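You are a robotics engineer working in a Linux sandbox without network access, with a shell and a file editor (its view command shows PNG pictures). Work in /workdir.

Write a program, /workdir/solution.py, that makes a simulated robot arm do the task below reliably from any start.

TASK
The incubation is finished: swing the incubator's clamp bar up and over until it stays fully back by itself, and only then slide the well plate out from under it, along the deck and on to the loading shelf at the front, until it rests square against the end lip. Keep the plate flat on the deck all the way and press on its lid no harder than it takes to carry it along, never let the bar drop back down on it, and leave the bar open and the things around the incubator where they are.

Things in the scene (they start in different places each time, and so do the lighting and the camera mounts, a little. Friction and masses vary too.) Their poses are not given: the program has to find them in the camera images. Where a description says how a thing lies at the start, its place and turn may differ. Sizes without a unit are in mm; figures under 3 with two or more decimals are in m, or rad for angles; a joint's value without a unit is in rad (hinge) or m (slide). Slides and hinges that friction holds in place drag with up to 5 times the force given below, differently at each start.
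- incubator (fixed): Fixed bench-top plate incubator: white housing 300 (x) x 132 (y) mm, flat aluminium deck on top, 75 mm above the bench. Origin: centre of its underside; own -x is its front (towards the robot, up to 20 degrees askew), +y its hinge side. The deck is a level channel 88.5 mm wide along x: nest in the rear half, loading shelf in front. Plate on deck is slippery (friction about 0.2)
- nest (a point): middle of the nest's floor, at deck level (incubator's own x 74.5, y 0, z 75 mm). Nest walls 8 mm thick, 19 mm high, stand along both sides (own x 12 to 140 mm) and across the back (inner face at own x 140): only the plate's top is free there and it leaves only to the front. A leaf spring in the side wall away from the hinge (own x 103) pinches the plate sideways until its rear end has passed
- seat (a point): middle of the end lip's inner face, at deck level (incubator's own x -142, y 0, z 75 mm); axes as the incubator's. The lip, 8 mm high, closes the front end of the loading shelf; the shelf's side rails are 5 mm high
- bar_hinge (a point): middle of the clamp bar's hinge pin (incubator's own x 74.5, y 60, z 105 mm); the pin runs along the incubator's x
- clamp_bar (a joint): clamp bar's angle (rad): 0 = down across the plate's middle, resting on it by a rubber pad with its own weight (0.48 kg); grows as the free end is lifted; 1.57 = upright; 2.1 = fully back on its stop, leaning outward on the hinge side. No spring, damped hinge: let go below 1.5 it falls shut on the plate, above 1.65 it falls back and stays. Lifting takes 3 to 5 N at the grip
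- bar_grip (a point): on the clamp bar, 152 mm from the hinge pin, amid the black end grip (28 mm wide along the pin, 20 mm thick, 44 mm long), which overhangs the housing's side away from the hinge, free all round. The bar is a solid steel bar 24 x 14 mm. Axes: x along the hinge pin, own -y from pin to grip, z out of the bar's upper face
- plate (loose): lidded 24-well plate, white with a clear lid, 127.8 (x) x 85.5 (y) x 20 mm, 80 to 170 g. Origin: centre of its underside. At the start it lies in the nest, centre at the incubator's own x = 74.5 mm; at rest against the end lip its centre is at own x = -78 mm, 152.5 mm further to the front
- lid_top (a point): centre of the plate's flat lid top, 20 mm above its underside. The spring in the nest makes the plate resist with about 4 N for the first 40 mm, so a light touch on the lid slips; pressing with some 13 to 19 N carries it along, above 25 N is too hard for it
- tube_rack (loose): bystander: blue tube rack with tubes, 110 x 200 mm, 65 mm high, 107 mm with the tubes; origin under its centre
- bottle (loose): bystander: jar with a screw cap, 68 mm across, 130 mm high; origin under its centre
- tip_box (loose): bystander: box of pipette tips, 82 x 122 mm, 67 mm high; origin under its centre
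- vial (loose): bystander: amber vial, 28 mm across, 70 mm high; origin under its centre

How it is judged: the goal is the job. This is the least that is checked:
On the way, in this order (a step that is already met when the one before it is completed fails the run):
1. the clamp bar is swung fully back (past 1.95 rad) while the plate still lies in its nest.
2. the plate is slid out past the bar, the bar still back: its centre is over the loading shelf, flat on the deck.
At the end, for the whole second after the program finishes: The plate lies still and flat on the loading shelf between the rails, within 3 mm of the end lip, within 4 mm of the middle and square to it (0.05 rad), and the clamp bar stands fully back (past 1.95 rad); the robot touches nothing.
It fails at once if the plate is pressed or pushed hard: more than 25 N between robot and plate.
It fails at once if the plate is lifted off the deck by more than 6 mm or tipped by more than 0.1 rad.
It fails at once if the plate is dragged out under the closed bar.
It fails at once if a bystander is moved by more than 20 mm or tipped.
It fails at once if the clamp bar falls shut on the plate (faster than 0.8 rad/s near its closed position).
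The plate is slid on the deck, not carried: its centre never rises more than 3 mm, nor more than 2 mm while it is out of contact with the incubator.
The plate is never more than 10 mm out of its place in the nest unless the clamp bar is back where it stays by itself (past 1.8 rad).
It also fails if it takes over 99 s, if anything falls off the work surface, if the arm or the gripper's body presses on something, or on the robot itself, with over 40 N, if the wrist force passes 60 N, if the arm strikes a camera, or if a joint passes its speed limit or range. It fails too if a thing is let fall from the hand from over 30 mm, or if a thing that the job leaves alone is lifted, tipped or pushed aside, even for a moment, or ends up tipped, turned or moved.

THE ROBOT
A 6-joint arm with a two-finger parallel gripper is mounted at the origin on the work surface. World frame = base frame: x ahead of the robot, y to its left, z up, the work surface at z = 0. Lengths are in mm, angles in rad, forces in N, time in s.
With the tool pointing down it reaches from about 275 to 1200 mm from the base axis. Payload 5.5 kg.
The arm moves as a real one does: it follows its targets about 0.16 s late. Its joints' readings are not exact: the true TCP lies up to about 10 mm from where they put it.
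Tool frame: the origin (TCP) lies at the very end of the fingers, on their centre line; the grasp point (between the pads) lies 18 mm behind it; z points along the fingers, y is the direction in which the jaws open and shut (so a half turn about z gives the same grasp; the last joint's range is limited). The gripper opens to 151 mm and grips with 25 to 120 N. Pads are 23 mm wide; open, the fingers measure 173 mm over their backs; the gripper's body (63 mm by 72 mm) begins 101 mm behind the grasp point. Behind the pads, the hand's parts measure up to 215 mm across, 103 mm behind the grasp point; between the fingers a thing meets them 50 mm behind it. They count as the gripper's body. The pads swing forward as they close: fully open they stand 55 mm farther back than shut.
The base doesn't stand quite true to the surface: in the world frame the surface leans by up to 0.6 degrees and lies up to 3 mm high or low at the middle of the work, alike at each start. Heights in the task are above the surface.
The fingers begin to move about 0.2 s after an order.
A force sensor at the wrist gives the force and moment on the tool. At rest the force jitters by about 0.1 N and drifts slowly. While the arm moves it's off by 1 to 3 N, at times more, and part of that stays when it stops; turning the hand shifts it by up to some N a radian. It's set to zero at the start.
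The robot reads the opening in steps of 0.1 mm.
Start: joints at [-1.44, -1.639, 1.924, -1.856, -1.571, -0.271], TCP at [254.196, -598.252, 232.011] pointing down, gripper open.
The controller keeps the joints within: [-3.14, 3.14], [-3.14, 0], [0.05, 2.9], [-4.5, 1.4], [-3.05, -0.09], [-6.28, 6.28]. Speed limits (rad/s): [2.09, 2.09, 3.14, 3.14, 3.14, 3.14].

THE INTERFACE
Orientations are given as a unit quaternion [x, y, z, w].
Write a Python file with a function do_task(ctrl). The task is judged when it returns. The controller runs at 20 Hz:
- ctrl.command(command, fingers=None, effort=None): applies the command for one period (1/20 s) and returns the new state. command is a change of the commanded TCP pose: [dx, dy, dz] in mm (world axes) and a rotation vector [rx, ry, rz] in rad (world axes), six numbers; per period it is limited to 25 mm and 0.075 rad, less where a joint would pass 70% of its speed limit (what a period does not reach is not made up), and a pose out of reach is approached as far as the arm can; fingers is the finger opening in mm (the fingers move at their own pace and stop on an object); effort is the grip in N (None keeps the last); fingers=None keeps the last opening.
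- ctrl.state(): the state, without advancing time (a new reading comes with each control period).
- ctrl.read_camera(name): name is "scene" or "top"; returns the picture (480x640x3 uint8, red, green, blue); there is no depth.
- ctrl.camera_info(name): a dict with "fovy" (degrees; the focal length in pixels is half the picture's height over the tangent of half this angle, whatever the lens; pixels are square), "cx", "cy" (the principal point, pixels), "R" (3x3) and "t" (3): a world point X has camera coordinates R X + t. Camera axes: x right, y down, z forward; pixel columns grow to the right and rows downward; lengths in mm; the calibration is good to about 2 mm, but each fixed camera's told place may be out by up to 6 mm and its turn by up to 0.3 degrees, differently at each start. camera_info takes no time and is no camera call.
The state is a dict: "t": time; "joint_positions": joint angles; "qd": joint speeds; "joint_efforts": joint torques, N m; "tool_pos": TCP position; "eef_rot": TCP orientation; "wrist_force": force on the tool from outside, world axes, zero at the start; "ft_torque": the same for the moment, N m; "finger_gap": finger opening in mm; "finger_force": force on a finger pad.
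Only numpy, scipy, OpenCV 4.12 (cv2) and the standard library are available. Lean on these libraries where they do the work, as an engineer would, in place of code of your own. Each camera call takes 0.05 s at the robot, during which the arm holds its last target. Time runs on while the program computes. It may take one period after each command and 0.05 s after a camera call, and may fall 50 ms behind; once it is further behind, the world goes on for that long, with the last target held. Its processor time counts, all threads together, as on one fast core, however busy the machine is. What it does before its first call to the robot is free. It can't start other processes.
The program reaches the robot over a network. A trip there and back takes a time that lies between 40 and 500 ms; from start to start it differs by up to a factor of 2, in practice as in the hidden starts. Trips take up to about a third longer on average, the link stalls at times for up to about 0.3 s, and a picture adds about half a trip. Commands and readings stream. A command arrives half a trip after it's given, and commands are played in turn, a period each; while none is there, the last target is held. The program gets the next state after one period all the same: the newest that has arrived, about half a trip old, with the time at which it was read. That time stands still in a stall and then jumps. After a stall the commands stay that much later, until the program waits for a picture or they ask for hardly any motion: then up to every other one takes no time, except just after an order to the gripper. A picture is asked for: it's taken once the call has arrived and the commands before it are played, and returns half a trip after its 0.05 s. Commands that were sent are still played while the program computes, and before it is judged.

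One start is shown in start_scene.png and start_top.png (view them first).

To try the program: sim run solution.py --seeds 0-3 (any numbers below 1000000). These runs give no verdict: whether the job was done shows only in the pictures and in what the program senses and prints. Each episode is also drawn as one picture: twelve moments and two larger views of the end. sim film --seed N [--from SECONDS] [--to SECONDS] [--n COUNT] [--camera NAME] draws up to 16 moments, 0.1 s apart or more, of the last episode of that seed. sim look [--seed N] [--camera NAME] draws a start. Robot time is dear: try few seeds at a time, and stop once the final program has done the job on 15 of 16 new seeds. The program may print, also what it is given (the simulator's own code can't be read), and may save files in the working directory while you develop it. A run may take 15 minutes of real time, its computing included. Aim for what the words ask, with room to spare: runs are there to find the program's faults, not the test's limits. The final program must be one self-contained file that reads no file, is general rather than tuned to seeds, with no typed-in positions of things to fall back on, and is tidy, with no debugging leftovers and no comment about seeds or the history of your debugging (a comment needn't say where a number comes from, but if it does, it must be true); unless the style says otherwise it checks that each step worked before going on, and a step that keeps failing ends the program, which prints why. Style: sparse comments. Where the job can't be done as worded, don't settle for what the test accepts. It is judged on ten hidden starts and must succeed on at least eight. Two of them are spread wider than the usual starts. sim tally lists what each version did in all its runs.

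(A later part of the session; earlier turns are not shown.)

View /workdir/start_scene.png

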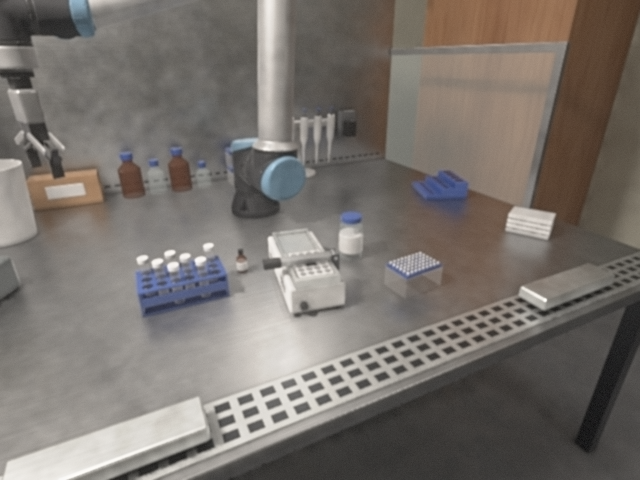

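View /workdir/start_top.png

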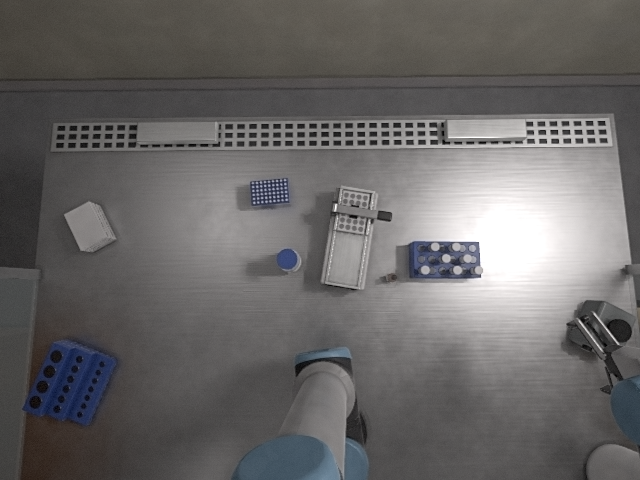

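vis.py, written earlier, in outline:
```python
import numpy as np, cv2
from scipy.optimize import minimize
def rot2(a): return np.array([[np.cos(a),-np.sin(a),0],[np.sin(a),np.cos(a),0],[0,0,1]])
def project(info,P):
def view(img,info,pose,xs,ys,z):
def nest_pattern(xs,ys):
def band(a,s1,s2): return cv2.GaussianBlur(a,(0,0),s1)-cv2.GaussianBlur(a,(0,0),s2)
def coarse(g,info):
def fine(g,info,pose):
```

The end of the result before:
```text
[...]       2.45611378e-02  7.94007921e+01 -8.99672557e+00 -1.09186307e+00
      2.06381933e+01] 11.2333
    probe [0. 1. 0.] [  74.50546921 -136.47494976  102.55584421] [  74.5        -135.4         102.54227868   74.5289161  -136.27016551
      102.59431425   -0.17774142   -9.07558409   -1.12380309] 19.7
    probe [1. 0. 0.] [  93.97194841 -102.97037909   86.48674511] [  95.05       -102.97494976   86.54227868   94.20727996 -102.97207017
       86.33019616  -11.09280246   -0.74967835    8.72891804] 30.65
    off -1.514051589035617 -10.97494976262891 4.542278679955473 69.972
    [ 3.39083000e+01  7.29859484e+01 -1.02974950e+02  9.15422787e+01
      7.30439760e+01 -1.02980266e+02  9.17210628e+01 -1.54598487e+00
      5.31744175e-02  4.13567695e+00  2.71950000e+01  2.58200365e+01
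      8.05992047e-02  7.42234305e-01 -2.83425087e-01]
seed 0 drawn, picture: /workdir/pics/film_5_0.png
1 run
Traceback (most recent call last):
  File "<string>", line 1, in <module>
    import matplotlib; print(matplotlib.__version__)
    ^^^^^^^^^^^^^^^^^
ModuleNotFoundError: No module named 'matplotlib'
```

```bash
cd /workdir; python3 -c "
import pickle,numpy as np,cv2
np.set_printoptions(precision=2,suppress=True,linewidth=200)
L,p=pickle.load(open('data/exp1.pkl','rb'))
for a,b in ((10,11.7),(18.6,19.8),(29.5,30.8),(31,34)):
  print(L[(L[:,0]>a)&(L[:,0]<b),:12]);print()
cv2.imwrite('data/p.png',np.vstack([np.hstack([cv2.resize(q[k][(120,150)[k]:(300,330)[k],(280,200)[k]:(460,380)[k],::-1],None,fx=3,fy=3,interpolation=cv2.INTER_CUBIC) for q in p]) for k in (0,1)]))
"
```

View /workdir/data/p.png

View /workdir/pics/film_5_0.png

```text
[[ 10.03 -40.     0.    79.85 -40.     0.    80.76   0.8   -0.03  -0.12   0.     0.  ]
 [ 10.08 -40.     0.    79.7  -40.     0.    80.6    0.78   0.     0.08   0.     0.  ]
 [ 10.12 -40.     0.    79.55 -40.     0.    80.5    1.14  -0.18   0.09   0.     0.  ]
 [ 10.18 -40.     0.    79.4  -40.     0.    80.3    0.82  -0.03   0.03   0.     0.  ]
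 [ 10.23 -40.     0.    79.25 -40.     0.    80.15   0.58  -0.15   0.16  -0.     0.  ]
 [ 10.28 -40.     0.    79.1  -40.     0.    80.03   0.81  -0.48   0.24   0.     0.  ]
 [ 10.31 -40.     0.    78.95 -40.     0.    79.93   0.94  -0.49  -0.04   0.     0.  ]
 [ 10.37 -40.     0.    78.8  -40.     0.    79.75   0.74  -0.4    0.16  -0.     0.  ]
 [ 10.43 -40.     0.    78.65 -39.98   0.    79.59   0.87  -0.21   2.29  -0.     1.1 ]
 [ 10.47 -40.     0.    78.5  -39.89   0.    79.54  -0.36  -0.44   4.52  -0.     2.13]
 [ 10.53 -40.     0.    78.5  -39.81   0.    79.5   -1.81  -0.57   7.2   -0.     3.55]
 [ 10.57 -40.     0.    78.5  -39.75   0.    79.47  -4.06  -0.96  11.22  -0.     5.53]
 [ 10.62 -40.     0.    78.5  -39.69   0.01  79.44  -4.87  -0.98  14.07   0.     6.96]
 [ 10.68 -40.     0.    78.5  -39.6    0.01  79.42  -4.65  -0.85  16.35   0.     7.92]
 [ 10.72 -40.     0.    78.5  -39.54   0.02  79.41  -6.78  -1.28  18.61   0.     9.12]
 [ 10.78 -40.     0.    78.5  -39.48   0.02  79.4   -7.05  -1.24  19.07   0.     9.38]
 [ 10.81 -40.     0.    78.5  -39.47   0.02  79.4   -7.75  -1.4   20.08   0.     9.94]
 [ 10.88 -40.     0.    78.5  -39.46   0.03  79.4   -8.11  -1.36  20.68   0.    10.14]
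 [ 10.93 -40.     0.    78.5  -39.46   0.02  79.4   -7.96  -1.46  20.47   0.    10.19]
 [ 10.98 -40.     0.    78.5  -39.46   0.03  79.4   -8.05  -1.31  20.66   0.    10.23]
 [ 11.02 -40.     0.    78.5  -39.46   0.03  79.4   -8.15  -1.43  20.54   0.    10.23]
 [ 11.05 -40.     0.    78.5  -39.46   0.02  79.4   -8.2   -1.37  20.65   0.    10.24]
 [ 11.13 -40.     0.    78.5  -39.46   0.02  79.4   -7.99  -1.64  20.55   0.    10.24]
 [ 11.18 -40.     0.    78.5  -39.46   0.02  79.4   -8.32  -1.57  20.51   0.    10.24]
 [ 11.23 -40.     0.    78.5  -39.46   0.02  79.4   -8.16  -1.21  20.62   0.    10.25]
 [ 11.28 -40.     0.    78.71 -39.46   0.02  79.4   -8.09  -1.5   20.58   0.    10.24]
 [ 11.32 -40.     0.    79.28 -39.46   0.02  79.4   -8.32  -1.57  20.5    0.    10.25]
 [ 11.35 -40.     0.    80.08 -39.46   0.02  79.4   -8.22  -1.39  20.62   0.    10.25]
 [ 11.43 -40.     0.    81.   -39.47   0.03  79.41  -7.46  -1.04  19.01   0.     9.43]
 [ 11.47 -40.     0.    81.92 -39.48   0.03  79.44  -4.7   -0.85  14.11   0.     7.2 ]
 [ 11.52 -40.     0.    82.72 -39.53   0.03  79.5   -1.92  -0.49   7.69  -0.     3.86]
 [ 11.57 -40.     0.    83.29 -39.78   0.02  79.66   0.84  -0.14   0.    -0.     0.  ]
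 [ 11.62 -40.     0.    83.5  -39.96   0.01  80.04   0.54  -0.37   0.3   -0.     0.  ]
 [ 11.68 -40.     0.    84.62 -40.02   0.    80.84   0.99  -0.42   0.53  -0.     0.  ]]

[[  18.65   74.5  -136.3   102.54   74.5  -137.2   102.54    0.71   -0.05   -0.27    0.      0.  ]
 [  18.69   74.5  -136.15  102.54   74.5  -137.07  102.54    0.66   -0.22   -0.03    0.      0.  ]
 [  18.74   74.5  -136.    102.54   74.5  -136.91  102.54    0.72   -0.37    0.26   -0.      0.  ]
 [  18.78   74.5  -135.85  102.54   74.5  -136.79  102.54    0.66   -0.03    0.2     0.      0.  ]
 [  18.83   74.5  -135.7   102.54   74.5  -136.63  102.54    0.48    0.09    0.1    -0.      0.  ]
 [  18.88   74.5  -135.55  102.54   74.5  -136.52  102.55    0.95   -1.54    0.01   -0.      0.72]
 [  18.94   74.5  -135.4   102.54   74.51 -136.47  102.56    0.96   -3.17   -0.05   -0.      1.41]
 [  18.99   74.5  -135.4   102.54   74.51 -136.43  102.56    0.75   -4.47   -0.33   -0.      2.  ]
 [  19.04   74.5  -135.4   102.54   74.51 -136.4   102.57    0.59   -5.56   -0.42   -0.      2.6 ]
 [  19.09   74.5  -135.4   102.54   74.52 -136.36  102.58    0.63   -6.87   -0.58   -0.      3.19]
 [  19.13   74.5  -135.4   102.54   74.52 -136.33  102.58    0.71   -7.62   -0.48   -0.      3.68]
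 [  19.2    74.5  -135.4   102.54   74.52 -136.3   102.59    0.63   -8.75   -0.52   -0.      4.22]
 [  19.25   74.5  -135.4   102.54   74.52 -136.28  102.59    0.41   -8.94   -0.53   -0.      4.41]
 [  19.29   74.5  -135.4   102.54   74.53 -136.28  102.59    0.38   -9.39   -0.72   -0.      4.49]
 [  19.35   74.5  -135.4   102.54   74.53 -136.27  102.59    0.43   -9.26   -0.67   -0.      4.55]
 [  19.38   74.5  -135.4   102.54   74.53 -136.27  102.59    0.24   -9.12   -0.44   -0.      4.56]
 [  19.43   74.5  -135.4   102.54   74.53 -136.27  102.59    0.35   -9.22   -0.41   -0.      4.57]
 [  19.5    74.5  -135.4   102.54   74.52 -136.27  102.59    0.3    -9.39   -0.55   -0.      4.58]
 [  19.52   74.5  -135.4   102.54   74.53 -136.27  102.59    0.38   -9.31   -0.44   -0.      4.58]
 [  19.58   74.5  -135.4   102.54   74.53 -136.27  102.59    0.48   -9.3    -0.67   -0.      4.59]
 [  19.63   74.5  -135.4   102.54   74.53 -136.27  102.59    0.51   -9.16   -0.59   -0.      4.59]
 [  19.7    74.5  -135.4   102.54   74.53 -136.27  102.59    0.51   -9.3    -0.93   -0.      4.59]
 [  19.75   74.5  -135.61  102.54   74.53 -136.27  102.59    0.38   -9.44   -0.7    -0.      4.58]
 [  19.77   74.5  -136.18  102.54   74.52 -136.27  102.59    0.51   -9.28   -0.6    -0.      4.59]]

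[[  29.54   94.   -102.97   86.54   93.12 -102.97   86.54    0.46    0.17   -0.12   69.97    0.  ]
 [  29.6    94.15 -102.97   86.54   93.3  -102.97   86.54    0.51   -0.05   -0.2    69.97    0.  ]
 [  29.65   94.3  -102.97   86.54   93.45 -102.97   86.54    0.71    0.05   -0.44   69.97    0.  ]
 [  29.68   94.45 -102.97   86.54   93.55 -102.97   86.54    0.64   -0.03   -0.34   69.97    0.  ]
 [  29.75   94.6  -102.97   86.54   93.75 -102.97   86.54    0.74    0.36   -0.03   69.97    0.  ]
 [  29.8    94.75 -102.97   86.54   93.89 -102.97   86.54    0.05    0.01    0.18   69.97    0.27]
 [  29.84   94.9  -102.97   86.54   93.95 -102.97   86.51   -0.9    -0.2     0.93   69.97    0.83]
 [  29.87   95.05 -102.97   86.54   93.97 -102.97   86.49   -1.78   -0.12    1.58   69.97    1.21]
 [  29.93   95.05 -102.97   86.54   94.03 -102.97   86.45   -3.71   -0.08    3.23   69.97    2.21]
 [  29.99   95.05 -102.97   86.54   94.08 -102.98   86.42   -5.53   -0.04    4.47   69.97    3.08]
 [  30.02   95.05 -102.97   86.54   94.11 -102.97   86.4    -6.6    -0.2     5.56   69.97    3.59]
 [  30.08   95.05 -102.97   86.54   94.15 -102.98   86.37   -8.07   -0.54    6.84   69.97    4.48]
 [  30.14   95.05 -102.97   86.54   94.18 -102.98   86.35   -9.43   -0.59    8.1    69.97    5.09]
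 [  30.15   95.05 -102.97   86.54   94.19 -102.98   86.35   -9.61   -0.81    8.24   69.97    5.15]
 [  30.15   95.05 -102.97   86.54   94.19 -102.98   86.35   -9.61   -0.81    8.24   69.97    5.15]
 [  30.15   95.05 -102.97   86.54   94.19 -102.98   86.35   -9.61   -0.81    8.24   69.97    5.15]
 [  30.35   95.05 -102.97   86.54   94.21 -102.97   86.33  -10.32   -0.55    8.61   70.12    5.58]
 [  30.38   95.05 -102.97   86.54   94.21 -102.98   86.33  -10.31   -0.59    8.84   70.12    5.59]
 [  30.45   95.05 -102.97   86.54   94.21 -102.98   86.33  -10.42   -0.71    8.83   70.12    5.6 ]
 [  30.48   95.05 -102.97   86.54   94.21 -102.97   86.33  -10.49   -0.72    8.7    70.12    5.6 ]
 [  30.55   95.05 -102.97   86.54   94.21 -102.98   86.33  -10.31   -0.97    8.73   70.12    5.61]
 [  30.59   95.05 -102.97   86.54   94.21 -102.98   86.33  -10.38   -0.46    8.81   70.12    5.61]
 [  30.65   95.05 -102.97   86.54   94.21 -102.97   86.33  -10.29   -0.48    8.91   70.12    5.61]
 [  30.69   94.84 -102.97   86.54   94.21 -102.97   86.33  -10.3    -0.87    8.86   70.12    5.6 ]
 [  30.73   94.27 -102.97   86.54   94.21 -102.98   86.33  -10.24   -0.76    8.83   70.12    5.61]
 [  30.77   93.47 -102.97   86.54   94.21 -102.97   86.33  -10.26   -0.5     8.74   70.12    5.61]]

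[[  31.05   90.05 -102.97   86.54   93.72 -103.02   86.53    0.87    0.17   -0.08   69.97    0.  ]
 [  31.55   89.32 -102.97   86.76   90.07 -102.97   86.54    0.97   -0.07    0.21   69.97    0.  ]
 [  31.6    87.38 -102.97   87.32   90.06 -102.97   86.54    0.96   -0.12   -0.02   69.97    0.  ]
 [  31.65   84.65 -102.97   88.12   90.05 -102.97   86.54    0.96   -0.18    0.02   69.97    0.  ]
 [  31.7    81.52 -102.97   89.04   90.02 -102.97   86.55    1.08    0.07   -0.03   69.97    0.  ]
 [  31.74   78.39 -102.97   89.96   89.81 -102.98   86.61    1.11    0.29    0.04   69.97    0.  ]
 [  31.81   75.65 -102.97   90.76   88.67 -102.99   86.93    1.44    0.15    0.32   69.97    0.  ]
 [  31.82   73.72 -102.97   91.33   88.44 -103.     86.99    1.91    0.41    0.15   69.97    0.  ]
 [  31.82   72.99 -102.97   91.54   88.44 -103.     86.99    1.91    0.41    0.15   69.97    0.  ]
 [  31.82   72.99 -102.97   91.54   88.44 -103.     86.99    1.91    0.41    0.15   69.97    0.  ]
 [  32.01   72.99 -102.97   91.54   79.59 -102.97   89.59   -0.5     0.22    0.63   69.97    0.  ]
 [  32.03   72.99 -102.97   91.54   78.61 -102.96   89.9    -0.01    0.27    0.68   69.97    0.  ]
 [  32.11   72.99 -102.97   91.54   76.87 -102.96   90.47    0.63    0.18    0.02   69.97    0.  ]
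 [  32.15   72.99 -102.97   91.54   76.14 -102.97   90.67    0.94   -0.05    0.43   69.97    0.  ]
 [  32.19   72.99 -102.97   91.54   75.3  -102.97   90.89    0.73   -0.06    0.21   69.97    0.  ]
 [  32.24   72.99 -102.97   91.54   74.38 -102.97   91.15    0.51    0.12   -0.32   69.97    0.  ]
 [  32.27   72.99 -102.97   91.54   73.93 -102.96   91.28    0.54   -0.18   -0.34   69.97    0.  ]
 [  32.34   72.99 -102.97   91.54   73.4  -102.97   91.44    0.88   -0.11   -0.14   69.97    0.  ]
 [  32.41   72.99 -102.97   91.54   73.17 -102.97   91.51    0.59    0.32    0.12   63.65    0.  ]
 [  32.45   72.99 -102.97   91.54   73.09 -102.97   91.53    0.86    0.05   -0.25   57.04    0.  ]
 [  32.51   72.99 -102.97   91.54   73.03 -102.97   91.54    0.79    0.23   -0.14   47.77    0.  ]
 [  32.55   72.99 -102.97   91.54   73.01 -102.97   91.54    0.86   -0.05   -0.13   41.01    0.  ]
 [  32.6    72.99 -102.97   91.54   73.   -102.97   91.54    0.69   -0.01    0.1    33.08    0.  ]
 [  32.65   72.99 -102.97   91.54   73.07 -102.99   91.63   -4.95    0.18    8.16   27.2    26.13]
 [  32.7    72.99 -102.97   91.54   73.05 -102.98   91.72   -1.8     0.08    4.32   27.2    25.83]
 [  32.75   72.99 -102.97   91.54   73.04 -102.98   91.72   -1.6     0.05    4.33   27.2    25.83]
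 [  32.78   72.99 -102.97   91.54   73.04 -102.98   91.72   -1.78   -0.05    4.3    27.2    25.83]
 [  32.85   72.99 -102.97   91.54   73.04 -102.98   91.72   -1.95   -0.15    4.22   27.2    25.82]
 [  32.91   72.99 -102.97   91.54   73.04 -102.98   91.72   -1.76    0.11    4.11   27.2    25.82]
 [  32.96   72.99 -102.97   91.54   73.04 -102.98   91.72   -1.58    0.14    3.84   27.2    25.82]
 [  33.01   72.99 -102.97   91.54   73.04 -102.98   91.72   -1.92   -0.04    4.11   27.2    25.82]
 [  33.04   72.99 -102.97   91.54   73.04 -102.98   91.72   -1.64    0.03    4.12   27.2    25.82]
 [  33.1    72.99 -102.97   91.54   73.04 -102.98   91.72   -1.76    0.09    4.4    27.2    25.82]
 [  33.15   72.99 -102.97   91.54   73.04 -102.98   91.72   -1.64    0.13    4.32   27.2    25.82]
 [  33.19   72.99 -102.97   91.54   73.04 -102.98   91.72   -1.51    0.17    4.29   27.2    25.82]
 [  33.25   72.99 -102.97   91.54   73.04 -102.98   91.72   -1.75    0.2     4.3    27.2    25.82]
 [  33.3    72.99 -102.97   91.54   73.04 -102.98   91.72   -1.73    0.07    4.06   27.2    25.82]
 [  33.34   72.99 -102.97   91.54   73.04 -102.98   91.72   -1.67    0.1     4.26   27.2    25.82]
 [  33.4    72.99 -102.97   91.54   73.04 -102.98   91.72   -1.71    0.26    4.11   27.2    25.82]
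 [  33.46   72.99 -102.97   91.54   73.04 -102.98   91.72   -1.78    0.28    4.25   27.2    25.82]
 [  33.49   72.99 -102.97   91.54   73.04 -102.98   91.72   -1.74    0.19    4.27   27.2    25.82]
 [  33.54   72.99 -102.97   91.54   73.04 -102.98   91.72   -1.84    0.12    4.06   27.2    25.82]
 [  33.58   72.99 -102.97   91.54   73.04 -102.98   91.72   -1.58    0.33    4.16   27.2    25.82]
 [  33.62   72.99 -102.97   91.54   73.04 -102.98   91.72   -1.99    0.32    4.18   27.2    25.82]
 [  33.69   72.99 -102.97   91.54   73.04 -102.98   91.72   -1.98    0.24    3.97   27.2    25.82]
 [  33.75   72.99 -102.97   91.54   73.04 -102.98   91.72   -1.58   -0.03    4.24   27.2    25.82]
 [  33.81   72.99 -102.97   91.54   73.04 -102.98   91.72   -1.72    0.15    4.19   27.2    25.82]
 [  33.85   72.99 -102.97   91.54   73.04 -102.98   91.72   -1.8    -0.01    4.18   27.2    25.82]
 [  33.91   72.99 -102.97   91.54   73.04 -102.98   91.72   -1.55    0.05    4.14   27.2    25.82]]
```

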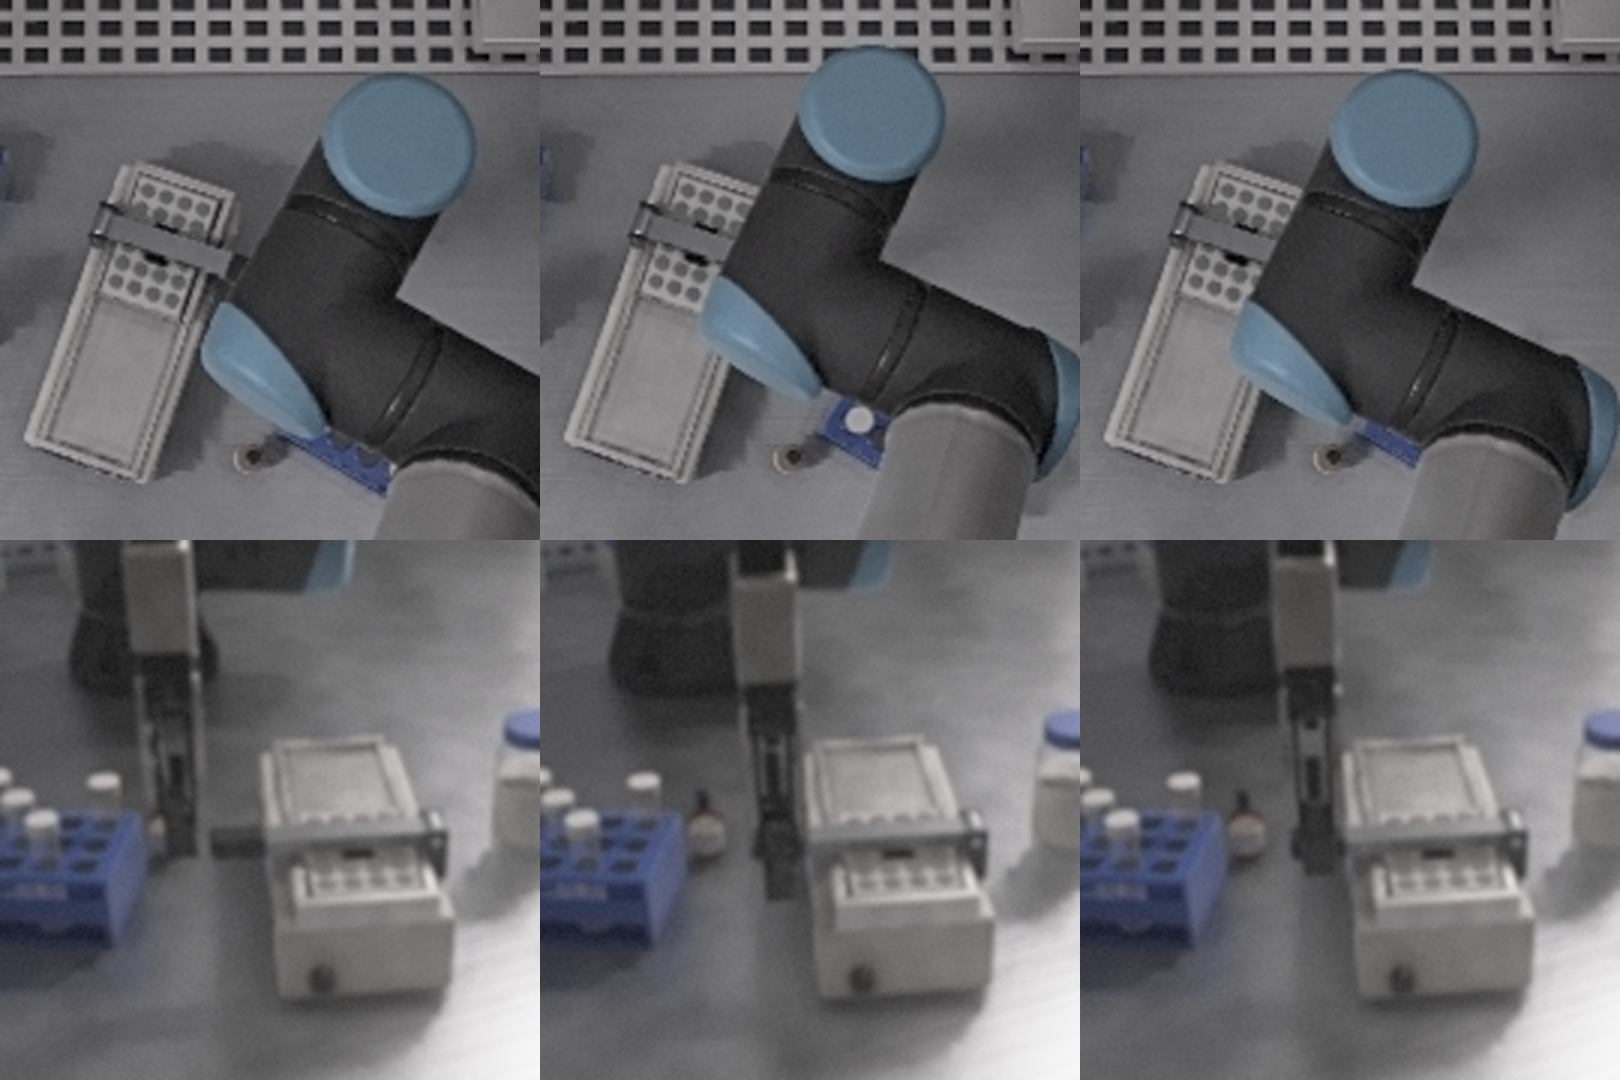

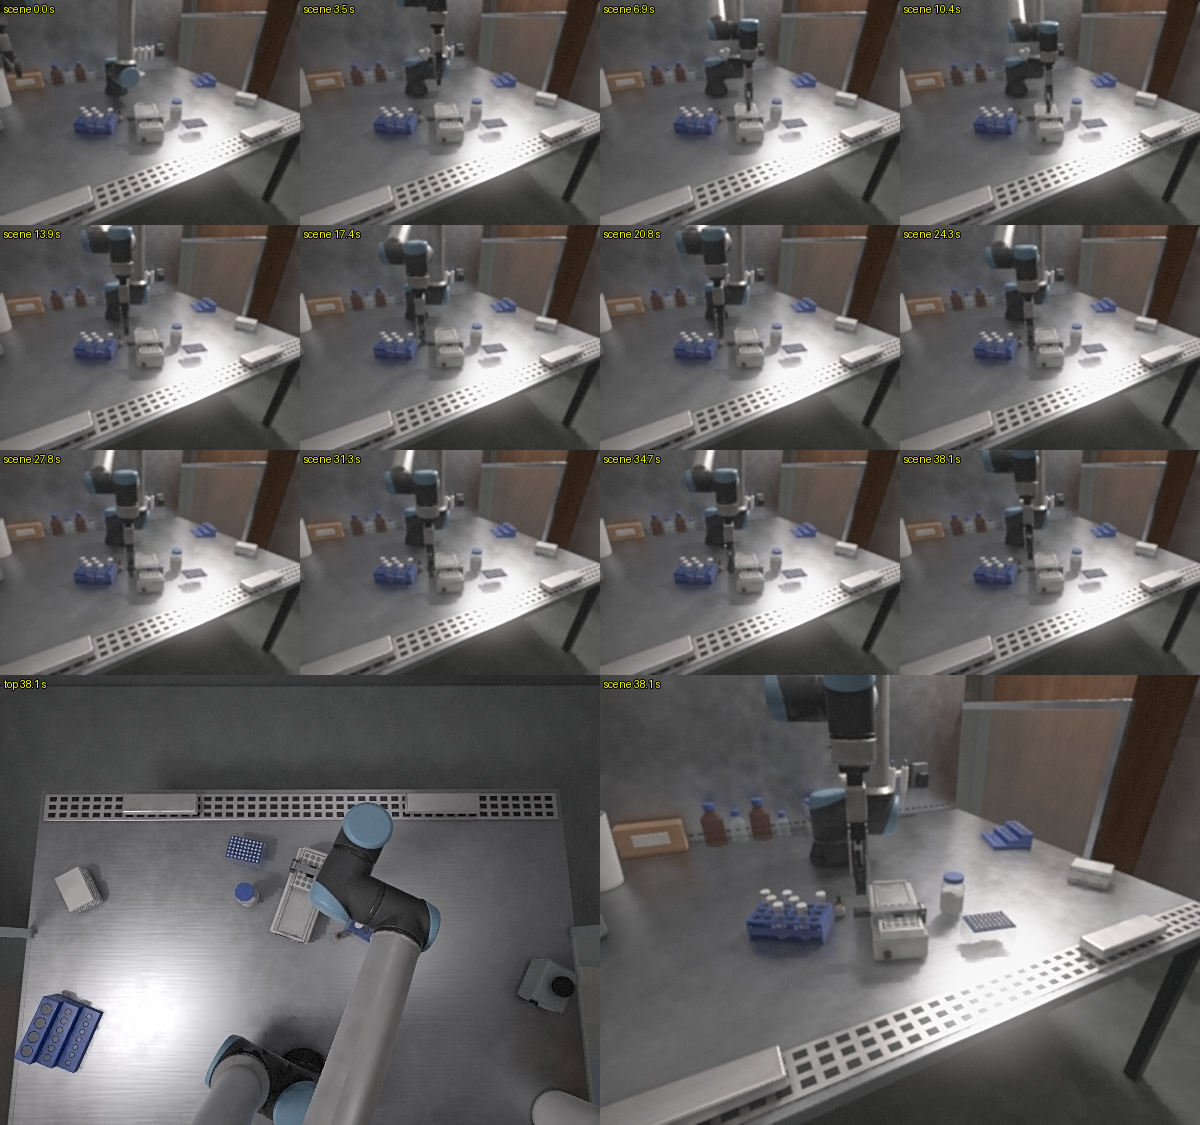

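```bash
cd /workdir; cat > solution.py <<'E'
"""Swing the incubator's clamp bar back, then slide the well plate out to the end lip.

The top camera finds the incubator; three light touches take out the camera's and the
arm's errors. Positions are in the incubator's own frame, in mm; forces are in N.
"""
import cv2
import numpy as np
from scipy.optimize import minimize
from scipy.spatial.transform import Rotation

DT = 0.05
X, Y, Z = np.eye(3)

DECK_Z, LID_Z, RAIL_Y = 75.0, 95.0, 44.25
NEST_X, SEAT_X = 74.5, -78.0
HINGE = np.array([NEST_X, 60.0, 105.0])
GRIP_RADIUS, GRIP_WIDTH = 152.0, 28.0
WELL_PITCH, WELL_RADIUS, WELL_Z = 19.3, 7.8, 93.0
PAD_WIDTH, PAD_BEHIND_TIP = 23.0, 18.0

RELEASE_ANGLE = 2.06
STRADDLE_GAP = 80.0
SPRING_FREE_X = 22.0
SPRING_PRESS, RETRY_PRESS, FREE_PRESS = 15.0, 17.5, 7.0
LAST_RETRY_TIME = 76.0


class Failure(Exception):
    pass


def turn(yaw):
    return Rotation.from_euler("z", yaw).as_matrix()


def ease(steps):
    u = np.linspace(0, 1, steps + 1)[1:]
    return u * u * (3 - 2 * u)


def grip_point(angle, radius=GRIP_RADIUS):
    return HINGE + radius * np.array([0, -np.cos(angle), np.sin(angle)])


# Vision

class TopView:
    def __init__(self, ctrl):
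        frames = [cv2.cvtColor(ctrl.read_camera("top"), cv2.COLOR_RGB2GRAY) for _ in range(2)]
        self.gray = np.mean(frames, axis=0, dtype=np.float32)
        info = ctrl.camera_info("top")
        self.R, self.t = np.asarray(info["R"]), np.asarray(info["t"])
        self.focal = self.gray.shape[0] / 2 / np.tan(np.radians(info["fovy"]) / 2)
        self.centre = np.array([info["cx"], info["cy"]])

    def plane(self, pose, xs, ys, z):
        """The picture resampled on a level grid in the frame pose = (x, y, yaw)."""
        gx, gy = np.meshgrid(xs, ys, indexing="ij")
        local = np.stack([gx, gy, np.full_like(gx, z)], axis=-1)
        cam = local @ (self.R @ turn(pose[2])).T + self.R @ [pose[0], pose[1], 0] + self.t
        pixels = cam[..., :2] / cam[..., 2:] * self.focal + self.centre
        return cv2.remap(self.gray, pixels.astype(np.float32), None, cv2.INTER_CUBIC,
                         borderMode=cv2.BORDER_REPLICATE)

    def axis_foot(self, z):
        eye = -self.R.T @ self.t
        return (eye + self.R[2] * (z - eye[2]) / self.R[2, 2])[:2]


def band_pass(image, fine, coarse):
    return cv2.GaussianBlur(image, (0, 0), fine) - cv2.GaussianBlur(image, (0, 0), coarse)


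def plate_pattern(xs, ys, with_bar=False):
    """Rough brightness from above, about the plate's centre."""
    x, y = np.meshgrid(np.abs(xs), ys, indexing="ij")
    image = np.full(x.shape, 0.65, np.float32)
    image[(x < 66) & (abs(y) < 44.5)] = 0.45
    image[(x < 62) & (abs(y) < 40.5)] = 0.8
    wells = np.hypot(x % WELL_PITCH - WELL_PITCH / 2, y % WELL_PITCH - WELL_PITCH / 2) < WELL_RADIUS
    image[wells & (x < 3 * WELL_PITCH) & (abs(y) < 2 * WELL_PITCH)] = 0.45
    if with_bar:
        image[(x < 20) & ((abs(y) < 12) | (abs(y - 59) < 9))] = 0.15
        image[(x < 12) & (abs(y) < 70)] = 0.6
        image[(x < 14) & (abs(y + 92) < 22)] = 0.2
    return image


def best_match(image, pattern):
    _, score, _, (col, row) = cv2.minMaxLoc(cv2.matchTemplate(image, pattern, cv2.TM_CCOEFF_NORMED))
    return score, row, col


def find_incubator(view):
    """Pose (x, y, yaw) from the plate's wells and the closed bar, and the fit's score."""
    xs, ys = np.arange(-72, 73, 3.0), np.arange(-126, 73, 3.0)
    pattern = band_pass(plate_pattern(xs, ys, True), 0.8, 3)
    gx, gy = np.arange(-450, 450, 3.0), np.arange(-600, 600, 3.0)
    middle = view.axis_foot(LID_Z)
    found = []
    for yaw in np.radians(np.arange(-42, 43, 3)):
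        image = band_pass(view.plane((*middle, yaw), gx, gy, LID_Z + 5), 0.5, 3)
        score, row, col = best_match(image, pattern)
        centre = middle + turn(yaw)[:2, :2] @ [gx[row] - xs[0], gy[col] - ys[0]]
        found.append((score, *centre, yaw))
    rough = np.array(max(found)[1:])

    xs, ys = np.arange(-62, 63, 1.0), np.arange(-40, 41, 1.0)
    uncovered = abs(xs) > 22
    pattern = band_pass(plate_pattern(xs, ys), 2, 8)[uncovered].ravel()
    scale = np.array([1, 1, 0.01])

    def misfit(change):
        image = band_pass(view.plane(rough + change * scale, xs, ys, WELL_Z), 1, 8)
        return -np.corrcoef(image[uncovered].ravel(), pattern)[0, 1]

    fit = minimize(misfit, np.zeros(3), method="Nelder-Mead",
                   options={"initial_simplex": np.vstack([np.zeros(3), 2 * np.eye(3)]), "xatol": 0.02})
    pose = rough + fit.x * scale
    pose[:2] -= NEST_X * turn(pose[2])[:2, 0]
    return pose, -fit.fun


def find_plate(view, pose):
    """The uncovered plate's centre along the deck, and the match's score."""
    xs, ys = np.arange(-68, 69, 1.0), np.arange(-40, 41, 1.0)
    gx, gy = np.arange(-160, 161, 1.0), np.arange(-46, 47, 1.0)
    score, row, _ = best_match(band_pass(view.plane(pose, gx, gy, WELL_Z), 1, 8),
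                               band_pass(plate_pattern(xs, ys), 2, 8))
    return gx[row] - xs[0], score


def grip_shade(view, pose, angle):
    """Brightness where the black grip is at this bar angle, relative to the nest's."""
    x, y, z = grip_point(angle)
    span = np.arange(-6, 7, 2.0)
    nest = view.plane(pose, NEST_X + 8 * span, 6 * span, LID_Z)
    return np.median(view.plane(pose, x + span, y + span, z + 5)) / np.median(nest)


# Motion

class Arm:
    """Streams TCP targets given in the incubator's frame."""

    def __init__(self, ctrl, pose):
        self.ctrl = ctrl
        self.axes = turn(pose[2])
        self.origin = np.array([pose[0], pose[1], 0.0])
        self.state = ctrl.state()
        self.target = self.position
        self.bias = np.zeros(3)
        self.fresh = True

    def local(self, world_point):
        return self.axes.T @ (world_point - self.origin)

    @property
    def position(self):
        return self.local(self.state["tool_pos"])

    @property
    def force(self):
        return self.axes.T @ self.state["wrist_force"] - self.bias

    def shift_frame(self, offset):
        self.origin = self.origin + self.axes @ offset
        self.target = self.target - offset

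    def step(self, delta=(0, 0, 0), spin=(0, 0, 0), **gripper):
        before = self.state["t"]
        self.state = self.ctrl.command(np.r_[self.axes @ delta, spin], **gripper)
        self.target = self.target + delta
        self.fresh = self.state["t"] > before

    def move(self, goal, speed=200.0, spin=np.zeros(3), **gripper):
        delta = goal - self.target
        distance = np.linalg.norm(delta)
        seconds = max(1.5 * distance / speed, np.sqrt(distance / 150), 1.5 * np.linalg.norm(spin))
        for share in np.diff(ease(int(seconds / DT) + 2), prepend=0):
            self.step(delta * share, spin * share, **gripper)

    def wait_until(self, done, what, **gripper):
        for _ in range(60):
            self.step(**gripper)
            if done():
                return
        raise Failure(f"timed out waiting for {what}")

    def settle(self):
        self.wait_until(lambda: np.linalg.norm(self.position - self.target) < 0.3, "the arm to arrive")

    def tare(self):
        self.settle()
        readings = []
        for _ in range(5):
            self.step()
            readings.append(self.force)
        self.bias = self.bias + np.mean(readings[1:], axis=0)

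    def open_to(self, gap):
        self.wait_until(lambda: abs(self.state["finger_gap"] - gap) < 2, "the fingers", fingers=gap)

    def touch(self, direction, reach, speed, what, back_off=2.0):
        """Creep until something is felt, back off, and return where it was met."""
        self.tare()
        start = self.target
        for _ in range(int(2 * reach / speed / DT)):
            if -self.force @ direction > 2.0:
                met = self.position
                self.step(direction * ((met - self.target) @ direction - back_off))
                return met
            if (self.target - start) @ direction > reach:
                break
            # Bounding the lead over the readings bounds the force when the link stalls.
            lead = (self.target - self.position) @ direction
            self.step(direction * np.clip(0.45 * speed - lead, 0, speed * DT))
        raise Failure(f"did not feel {what}")


# Steps of the job

def locate(ctrl):
    for _ in range(3):
        pose, score = find_incubator(TopView(ctrl))
        if score > 0.4:
            return pose
    raise Failure(f"incubator not found (best fit {score:.2f})")


def calibrate_on_shelf(arm):
    """Point down with the jaws along the hinge pin; feel the deck and a side rail."""
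    now = Rotation.from_quat(arm.state["eef_rot"])
    spins = [(Rotation.from_matrix(arm.axes @ np.column_stack([s * Y, s * X, -Z])) * now.inv()).as_rotvec()
             for s in (1, -1)]
    spot = np.array([-35.0, -10.0, 0.0])
    arm.move(spot + 230 * Z, 330, min(spins, key=np.linalg.norm), fingers=0, effort=40)
    arm.move(spot + (DECK_Z + 17) * Z)
    met = arm.touch(-Z, 35, 4.0, "the deck")
    arm.shift_frame((met[2] - DECK_Z) * Z)
    met = arm.touch(-Y, 42, 6.0, "the shelf's rail")
    arm.shift_frame((met[1] - PAD_WIDTH / 2 + RAIL_Y) * Y)


def grasp_bar(arm):
    grasp = grip_point(0) - PAD_BEHIND_TIP * Z
    above = np.array([grasp[0] + 4, grasp[1], 150.0])
    arm.move(np.r_[arm.target[:2], above[2]])
    arm.move(above, fingers=STRADDLE_GAP)
    arm.open_to(STRADDLE_GAP)
    arm.move(np.r_[above[:2], grasp[2] - 3], 100)
    met = arm.touch(X, 45, 6.0, "the bar's grip")
    arm.shift_frame((met[0] - (arm.state["finger_gap"] - GRIP_WIDTH) / 2 - grasp[0]) * X)
    arm.move(grasp)
    arm.tare()
    arm.open_to(GRIP_WIDTH + 8)
    arm.wait_until(lambda: arm.state["finger_force"] > 15, "the grasp", fingers=0, effort=25)
    if not holds_grip(arm):
        raise Failure("the fingers did not close on the bar's grip")


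def holds_grip(arm):
    return abs(arm.state["finger_gap"] - GRIP_WIDTH) < 3


def swing_bar(arm):
    """Carry the grip over its arc; it pivots between the pads, and the path yields to force."""
    radius, sideways = GRIP_RADIUS, 0.0
    for angle in RELEASE_ANGLE * ease(int(11.0 / DT)):
        force = arm.force
        if not holds_grip(arm):
            raise Failure("the bar slipped from the fingers")
        if np.linalg.norm(force) > 35:
            raise Failure("the bar is stuck")
        if arm.fresh:
            radius += 0.08 * DT * force @ (grip_point(angle, 1) - HINGE)
            sideways += 0.08 * DT * force[0]
        arm.step(grip_point(angle, radius) + sideways * X - PAD_BEHIND_TIP * Z - arm.target)
    for _ in range(8):
        arm.step()
    arm.open_to(GRIP_WIDTH + 30)
    arm.move(arm.target + 60 * Z)


def inspect(arm, pose):
    """Stand out of the top camera's sight line; check the bar and return the plate's place."""
    arm.move(np.r_[arm.target[:2], max(arm.target[2], 200)])
    arm.move(arm.local([pose[0], 0.55 * pose[1] - 240, 250]), 330, fingers=0, effort=40)
    for _ in range(3):
        view = TopView(arm.ctrl)
        plate_x, score = find_plate(view, pose)
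        if score > 0.4 and grip_shade(view, pose, 2.1) < 0.8:
            return plate_x
    raise Failure("cannot see both the plate uncovered and the bar back")


def slide_plate(arm, plate_x, spring_press):
    """Drag the plate by its lid: firmly past the leaf spring, then lightly up to the lip."""
    arm.move(np.array([plate_x, 0, 190]), 330)
    arm.move(np.array([plate_x, 0, LID_Z + 5]))
    lid_z = arm.touch(-Z, 10, 2.0, "the plate's lid", back_off=0.0)[2]
    speed, press = 0.0, 0.0
    while arm.target[0] > SEAT_X - 14:
        x, force = arm.target[0], arm.force
        if np.linalg.norm(force) > 22 or arm.position[2] < lid_z - 5:
            print("sliding broken off: the lid does not feel right")
            break
        wanted = spring_press if x > SPRING_FREE_X else FREE_PRESS
        if force[2] < 0.7 * wanted and x > plate_x - 10:
            pace = 2.0
        else:
            pace = 14.0 if SEAT_X + 10 < x < SPRING_FREE_X else 8.0
        speed += np.clip(pace - speed, -1, 1)
        if arm.fresh:
            arm.step(DT * np.array([-speed, 0.05 * force[1], 0.1 * (force[2] - wanted)]))
        else:
            arm.step()
    arm.move(arm.target + 8 * Z, 20)


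def run(ctrl):
    pose = locate(ctrl)
    arm = Arm(ctrl, pose)
    calibrate_on_shelf(arm)
    grasp_bar(arm)
    swing_bar(arm)
    plate_x = inspect(arm, pose)
    for press in (SPRING_PRESS, RETRY_PRESS, RETRY_PRESS):
        slide_plate(arm, plate_x, press)
        plate_x = inspect(arm, pose)
        if plate_x < SEAT_X + 2.5:
            return
        if arm.state["t"] > LAST_RETRY_TIME:
            break
    raise Failure(f"the plate is still {plate_x - SEAT_X:.0f} mm from the end lip")


def do_task(ctrl):
    try:
        run(ctrl)
        print("done: the bar is back and the plate is at the end lip")
    except Failure as failure:
        print(f"stopped: {failure}")
E
cat > wrap.txt <<'E'

import pickle, sys
_LOG=[]; _EV=[]; _PICS=[]; _A=[]
_step=Arm.step
def _lstep(self,*a,**k):
    _step(self,*a,**k); s=self.state; _A[:]=[self]
    _LOG.append(np.r_[s['t'],self.target,self.position,self.force,s['finger_gap'],s['finger_force']])
Arm.step=_lstep
def _wrap(n,f):
    def g(*a,**k):
        i=len(_LOG); r=f(*a,**k); _EV.append((n,i,len(_LOG),r))
        pk=max([np.linalg.norm(l[7:10]) for l in _LOG[i:]]+[0])
        if n in('find_incubator','find_plate'): _PICS.append((n,a[0].__dict__))
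        print(n,'t=%.1f'%(_LOG[-1][0] if _LOG else 0),'peak=%.1f'%pk if pk else '',np.round(np.hstack([r] if np.isscalar(r) else r),3) if r is not None else '')
        return r
    return g
for _n in 'find_incubator find_plate grip_shade calibrate_on_shelf grasp_bar swing_bar slide_plate'.split(): globals()[_n]=_wrap(_n,globals()[_n])
Arm.touch=_wrap('touch',Arm.touch)
_do=do_task
def do_task(ctrl):
    try: _do(ctrl)
    finally:
        n='data/run_%d.pkl'%int(abs(ctrl.camera_info('top')['t'][0])*1000); print(n)
        pickle.dump((np.array(_LOG),_EV,_PICS),open(n,'wb'))
E
cat > t2.py <<'E'
from solution import *; import pickle,glob,time
D=[pickle.load(open(f,'rb')) for f in sorted(glob.glob('data/cap*'))]
items=[(d['top'][0],d['top_info']) for d in D]+[(cv2.imread(f)[...,::-1].copy(),D[0]['top_info']) for f in sorted(glob.glob('looks/*'))]
class C:
    def __init__(s,i,n): s.i,s.n=i,n
    def read_camera(s,_): return s.i
    def camera_info(s,_): return s.n
import vis
for im,info in items:
    v=TopView(C(im,info)); t=time.time(); p,s=find_incubator(v); t=time.time()-t
    q=vis.fine(v.gray,info,vis.coarse(v.gray,info)[1])[1]
    print(round(s,2),((p-q)*[1,1,57.3]).round(2),round(t,2),np.round(find_plate(v,p),2),round(grip_shade(v,p,0),2),round(grip_shade(v,p,2.1),2))
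E
python3 t2.py; cat solution.py wrap.txt > dev.py; sim run dev.py --seeds 0
```

```text
0.92 [-0.17 -0.33 -0.02] 0.35 [74.    0.65] 0.44 0.73
0.89 [-0.12 -0.06 -0.17] 0.33 [74.    0.64] 0.46 1.19
0.9 [-0.07 -0.26 -0.06] 0.34 [74.    0.61] 0.49 0.76
0.93 [-0.18 -0.3   0.02] 0.34 [74.    0.69] 0.44 0.78
0.84 [-0.06 -0.84  0.01] 0.33 [74.    0.65] 0.54 0.98
0.86 [ 0.08 -0.32 -0.09] 0.33 [74.   0.6] 0.56 0.81
0.92 [-0.08 -0.39 -0.03] 0.34 [74.   0.6] 0.45 0.58
0.69 [-0.2   0.72 -0.32] 0.34 [74.    0.56] 0.4 0.75
0.8 [-0.11 -0.33 -0.01] 0.34 [74.    0.57] 0.51 1.0
0.75 [-0.08 -0.62  0.04] 0.36 [74.    0.55] 0.43 1.02
0.9 [-0.09 -0.55  0.02] 0.33 [74.    0.63] 0.43 1.0
0.86 [-0.14 -0.4   0.01] 0.33 [74.    0.63] 0.51 0.83
0.89 [ 0.02 -0.83  0.02] 0.31 [74.    0.57] 0.6 1.05
0.75 [ 0.14 -0.62 -0.07] 0.33 [74.    0.54] 0.67 0.91
0.78 [-0.09 -1.03  0.16] 0.33 [74.    0.61] 0.46 1.15
0.79 [-0.13 -0.26  0.15] 0.33 [74.    0.65] 0.44 0.73
0.91 [-0.07  0.01 -0.12] 0.32 [74.    0.67] 0.52 0.97
0.82 [-0.35 -0.51 -0.05] 0.32 [74.    0.51] 0.58 1.14
0.85 [-0.2  -0.67  0.02] 0.33 [74.    0.65] 0.52 0.85
0.89 [-0.05 -0.3  -0.08] 0.32 [74.    0.65] 0.45 1.0
0.83 [-0.   -0.4  -0.05] 0.32 [74.    0.57] 0.58 1.62
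0.93 [-0.08 -0.2  -0.03] 0.3 [74.    0.65] 0.46 1.41
0.75 [ 0.14 -0.69 -0.03] 0.3 [74.    0.52] 0.55 0.89
0.88 [-0.03  0.52  0.01] 0.31 [74.    0.67] 0.41 1.04
0.69 [ 0.44 -0.67  0.11] 0.32 [74.    0.49] 0.81 1.16
0.85 [-0.05 -0.16 -0.01] 0.35 [74.    0.61] 0.55 0.96
0.92 [-0.15 -0.33 -0.05] 0.35 [74.    0.66] 0.44 0.74
0.72 [ 0.2  -0.48 -0.03] 0.33 [74.    0.53] 0.53 1.17
0.71 [-0.03 -1.17  0.06] 0.32 [74.   0.5] 0.54 1.09
0.91 [-0.1  -0.38 -0.01] 0.32 [74.    0.63] 0.44 0.86
0.89 [-0.04 -0.95  0.16] 0.32 [74.    0.67] 0.49 1.03
0.74 [-0.07 -0.09 -0.18] 0.34 [73.    0.53] 0.47 0.95
0.92 [-0.05 -0.57  0.08] 0.34 [74.    0.55] 0.48 0.7
0.93 [ 0.05 -0.35 -0.01] 0.33 [74.    0.62] 0.48 0.61
0.78 [ 0.4  -0.61  0.01] 0.32 [74.    0.61] 0.62 1.0
0.92 [ 0.16 -0.21 -0.06] 0.32 [74.    0.61] 0.65 0.86
0.9 [-0.01 -0.27  0.03] 0.33 [74.    0.62] 0.67 0.95
0.75 [-0.03 -0.12 -0.05] 0.33 [74.    0.55] 0.48 0.74
0.9 [-0.09 -0.   -0.05] 0.32 [74.    0.71] 0.47 0.91
0.83 [ 0.15 -0.62 -0.02] 0.35 [74.    0.59] 0.67 1.04
0.74 [ 0.23 -0.98  0.05] 0.35 [74.    0.54] 0.61 1.01
0.82 [-0.04 -0.32  0.02] 0.33 [74.    0.64] 0.52 0.72
0.88 [ 0.16 -0.47  0.03] 0.37 [74.    0.55] 0.74 0.97
0.85 [ 0.26 -0.5  -0.  ] 0.36 [74.   0.6] 0.72 1.03
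0.91 [-0.02 -0.2  -0.02] 0.36 [75.    0.61] 0.49 0.92
0.78 [ 0.08 -0.07  0.06] 0.41 [74.    0.59] 0.42 1.24
0.79 [-0.13 -0.26  0.15] 0.35 [74.    0.65] 0.44 0.73
0.81 [-0.03  0.36 -0.3 ] 0.4 [74.    0.62] 0.46 1.17
0.79 [-0.12 -0.6  -0.03] 0.36 [74.    0.58] 0.54 1.03
0.87 [-0.11 -0.37 -0.03] 0.36 [74.    0.66] 0.47 0.69
0.91 [ 0.15 -0.19 -0.14] 0.35 [74.    0.56] 0.5 0.93
seed 0: ran (68.75 s, 0.36 s of it while the program computed)
  peaks (forces smoothed over 0.04 s; joint_speed as a share of its limit): {'wrist_N': 24.2, 'joint_speed': 0.31}
  printed:
    find_incubator t=0.0  [ 6.02661e+02 -3.69700e+00 -3.41000e-01  9.21000e-01]
    touch t=9.2 peak=9.7 [-34.898 -10.001  79.468]
    touch t=15.6 peak=19.5 [-35.014 -42.666  76.997]
    calibrate_on_shelf t=15.6 peak=19.5 
    touch t=23.2 peak=9.3 [ 99.222 -91.996  83.902]
    grasp_bar t=25.6 peak=24.1 
    swing_bar t=38.3 peak=11.8 
    find_plate t=40.0  [75.     0.907]
    grip_shade t=40.0  [0.262]
    touch t=46.0 peak=5.5 [7.5063e+01 6.0000e-03 9.5712e+01]
    slide_plate t=64.5 peak=18.3 
    find_plate t=66.8  [-78.      0.931]
    grip_shade t=66.8  [0.241]
    done: the bar is back and the plate is at the end lip
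    data/run_12398.pkl
seed 0 drawn, picture: /workdir/pics/film_6_0.png
1 run
```

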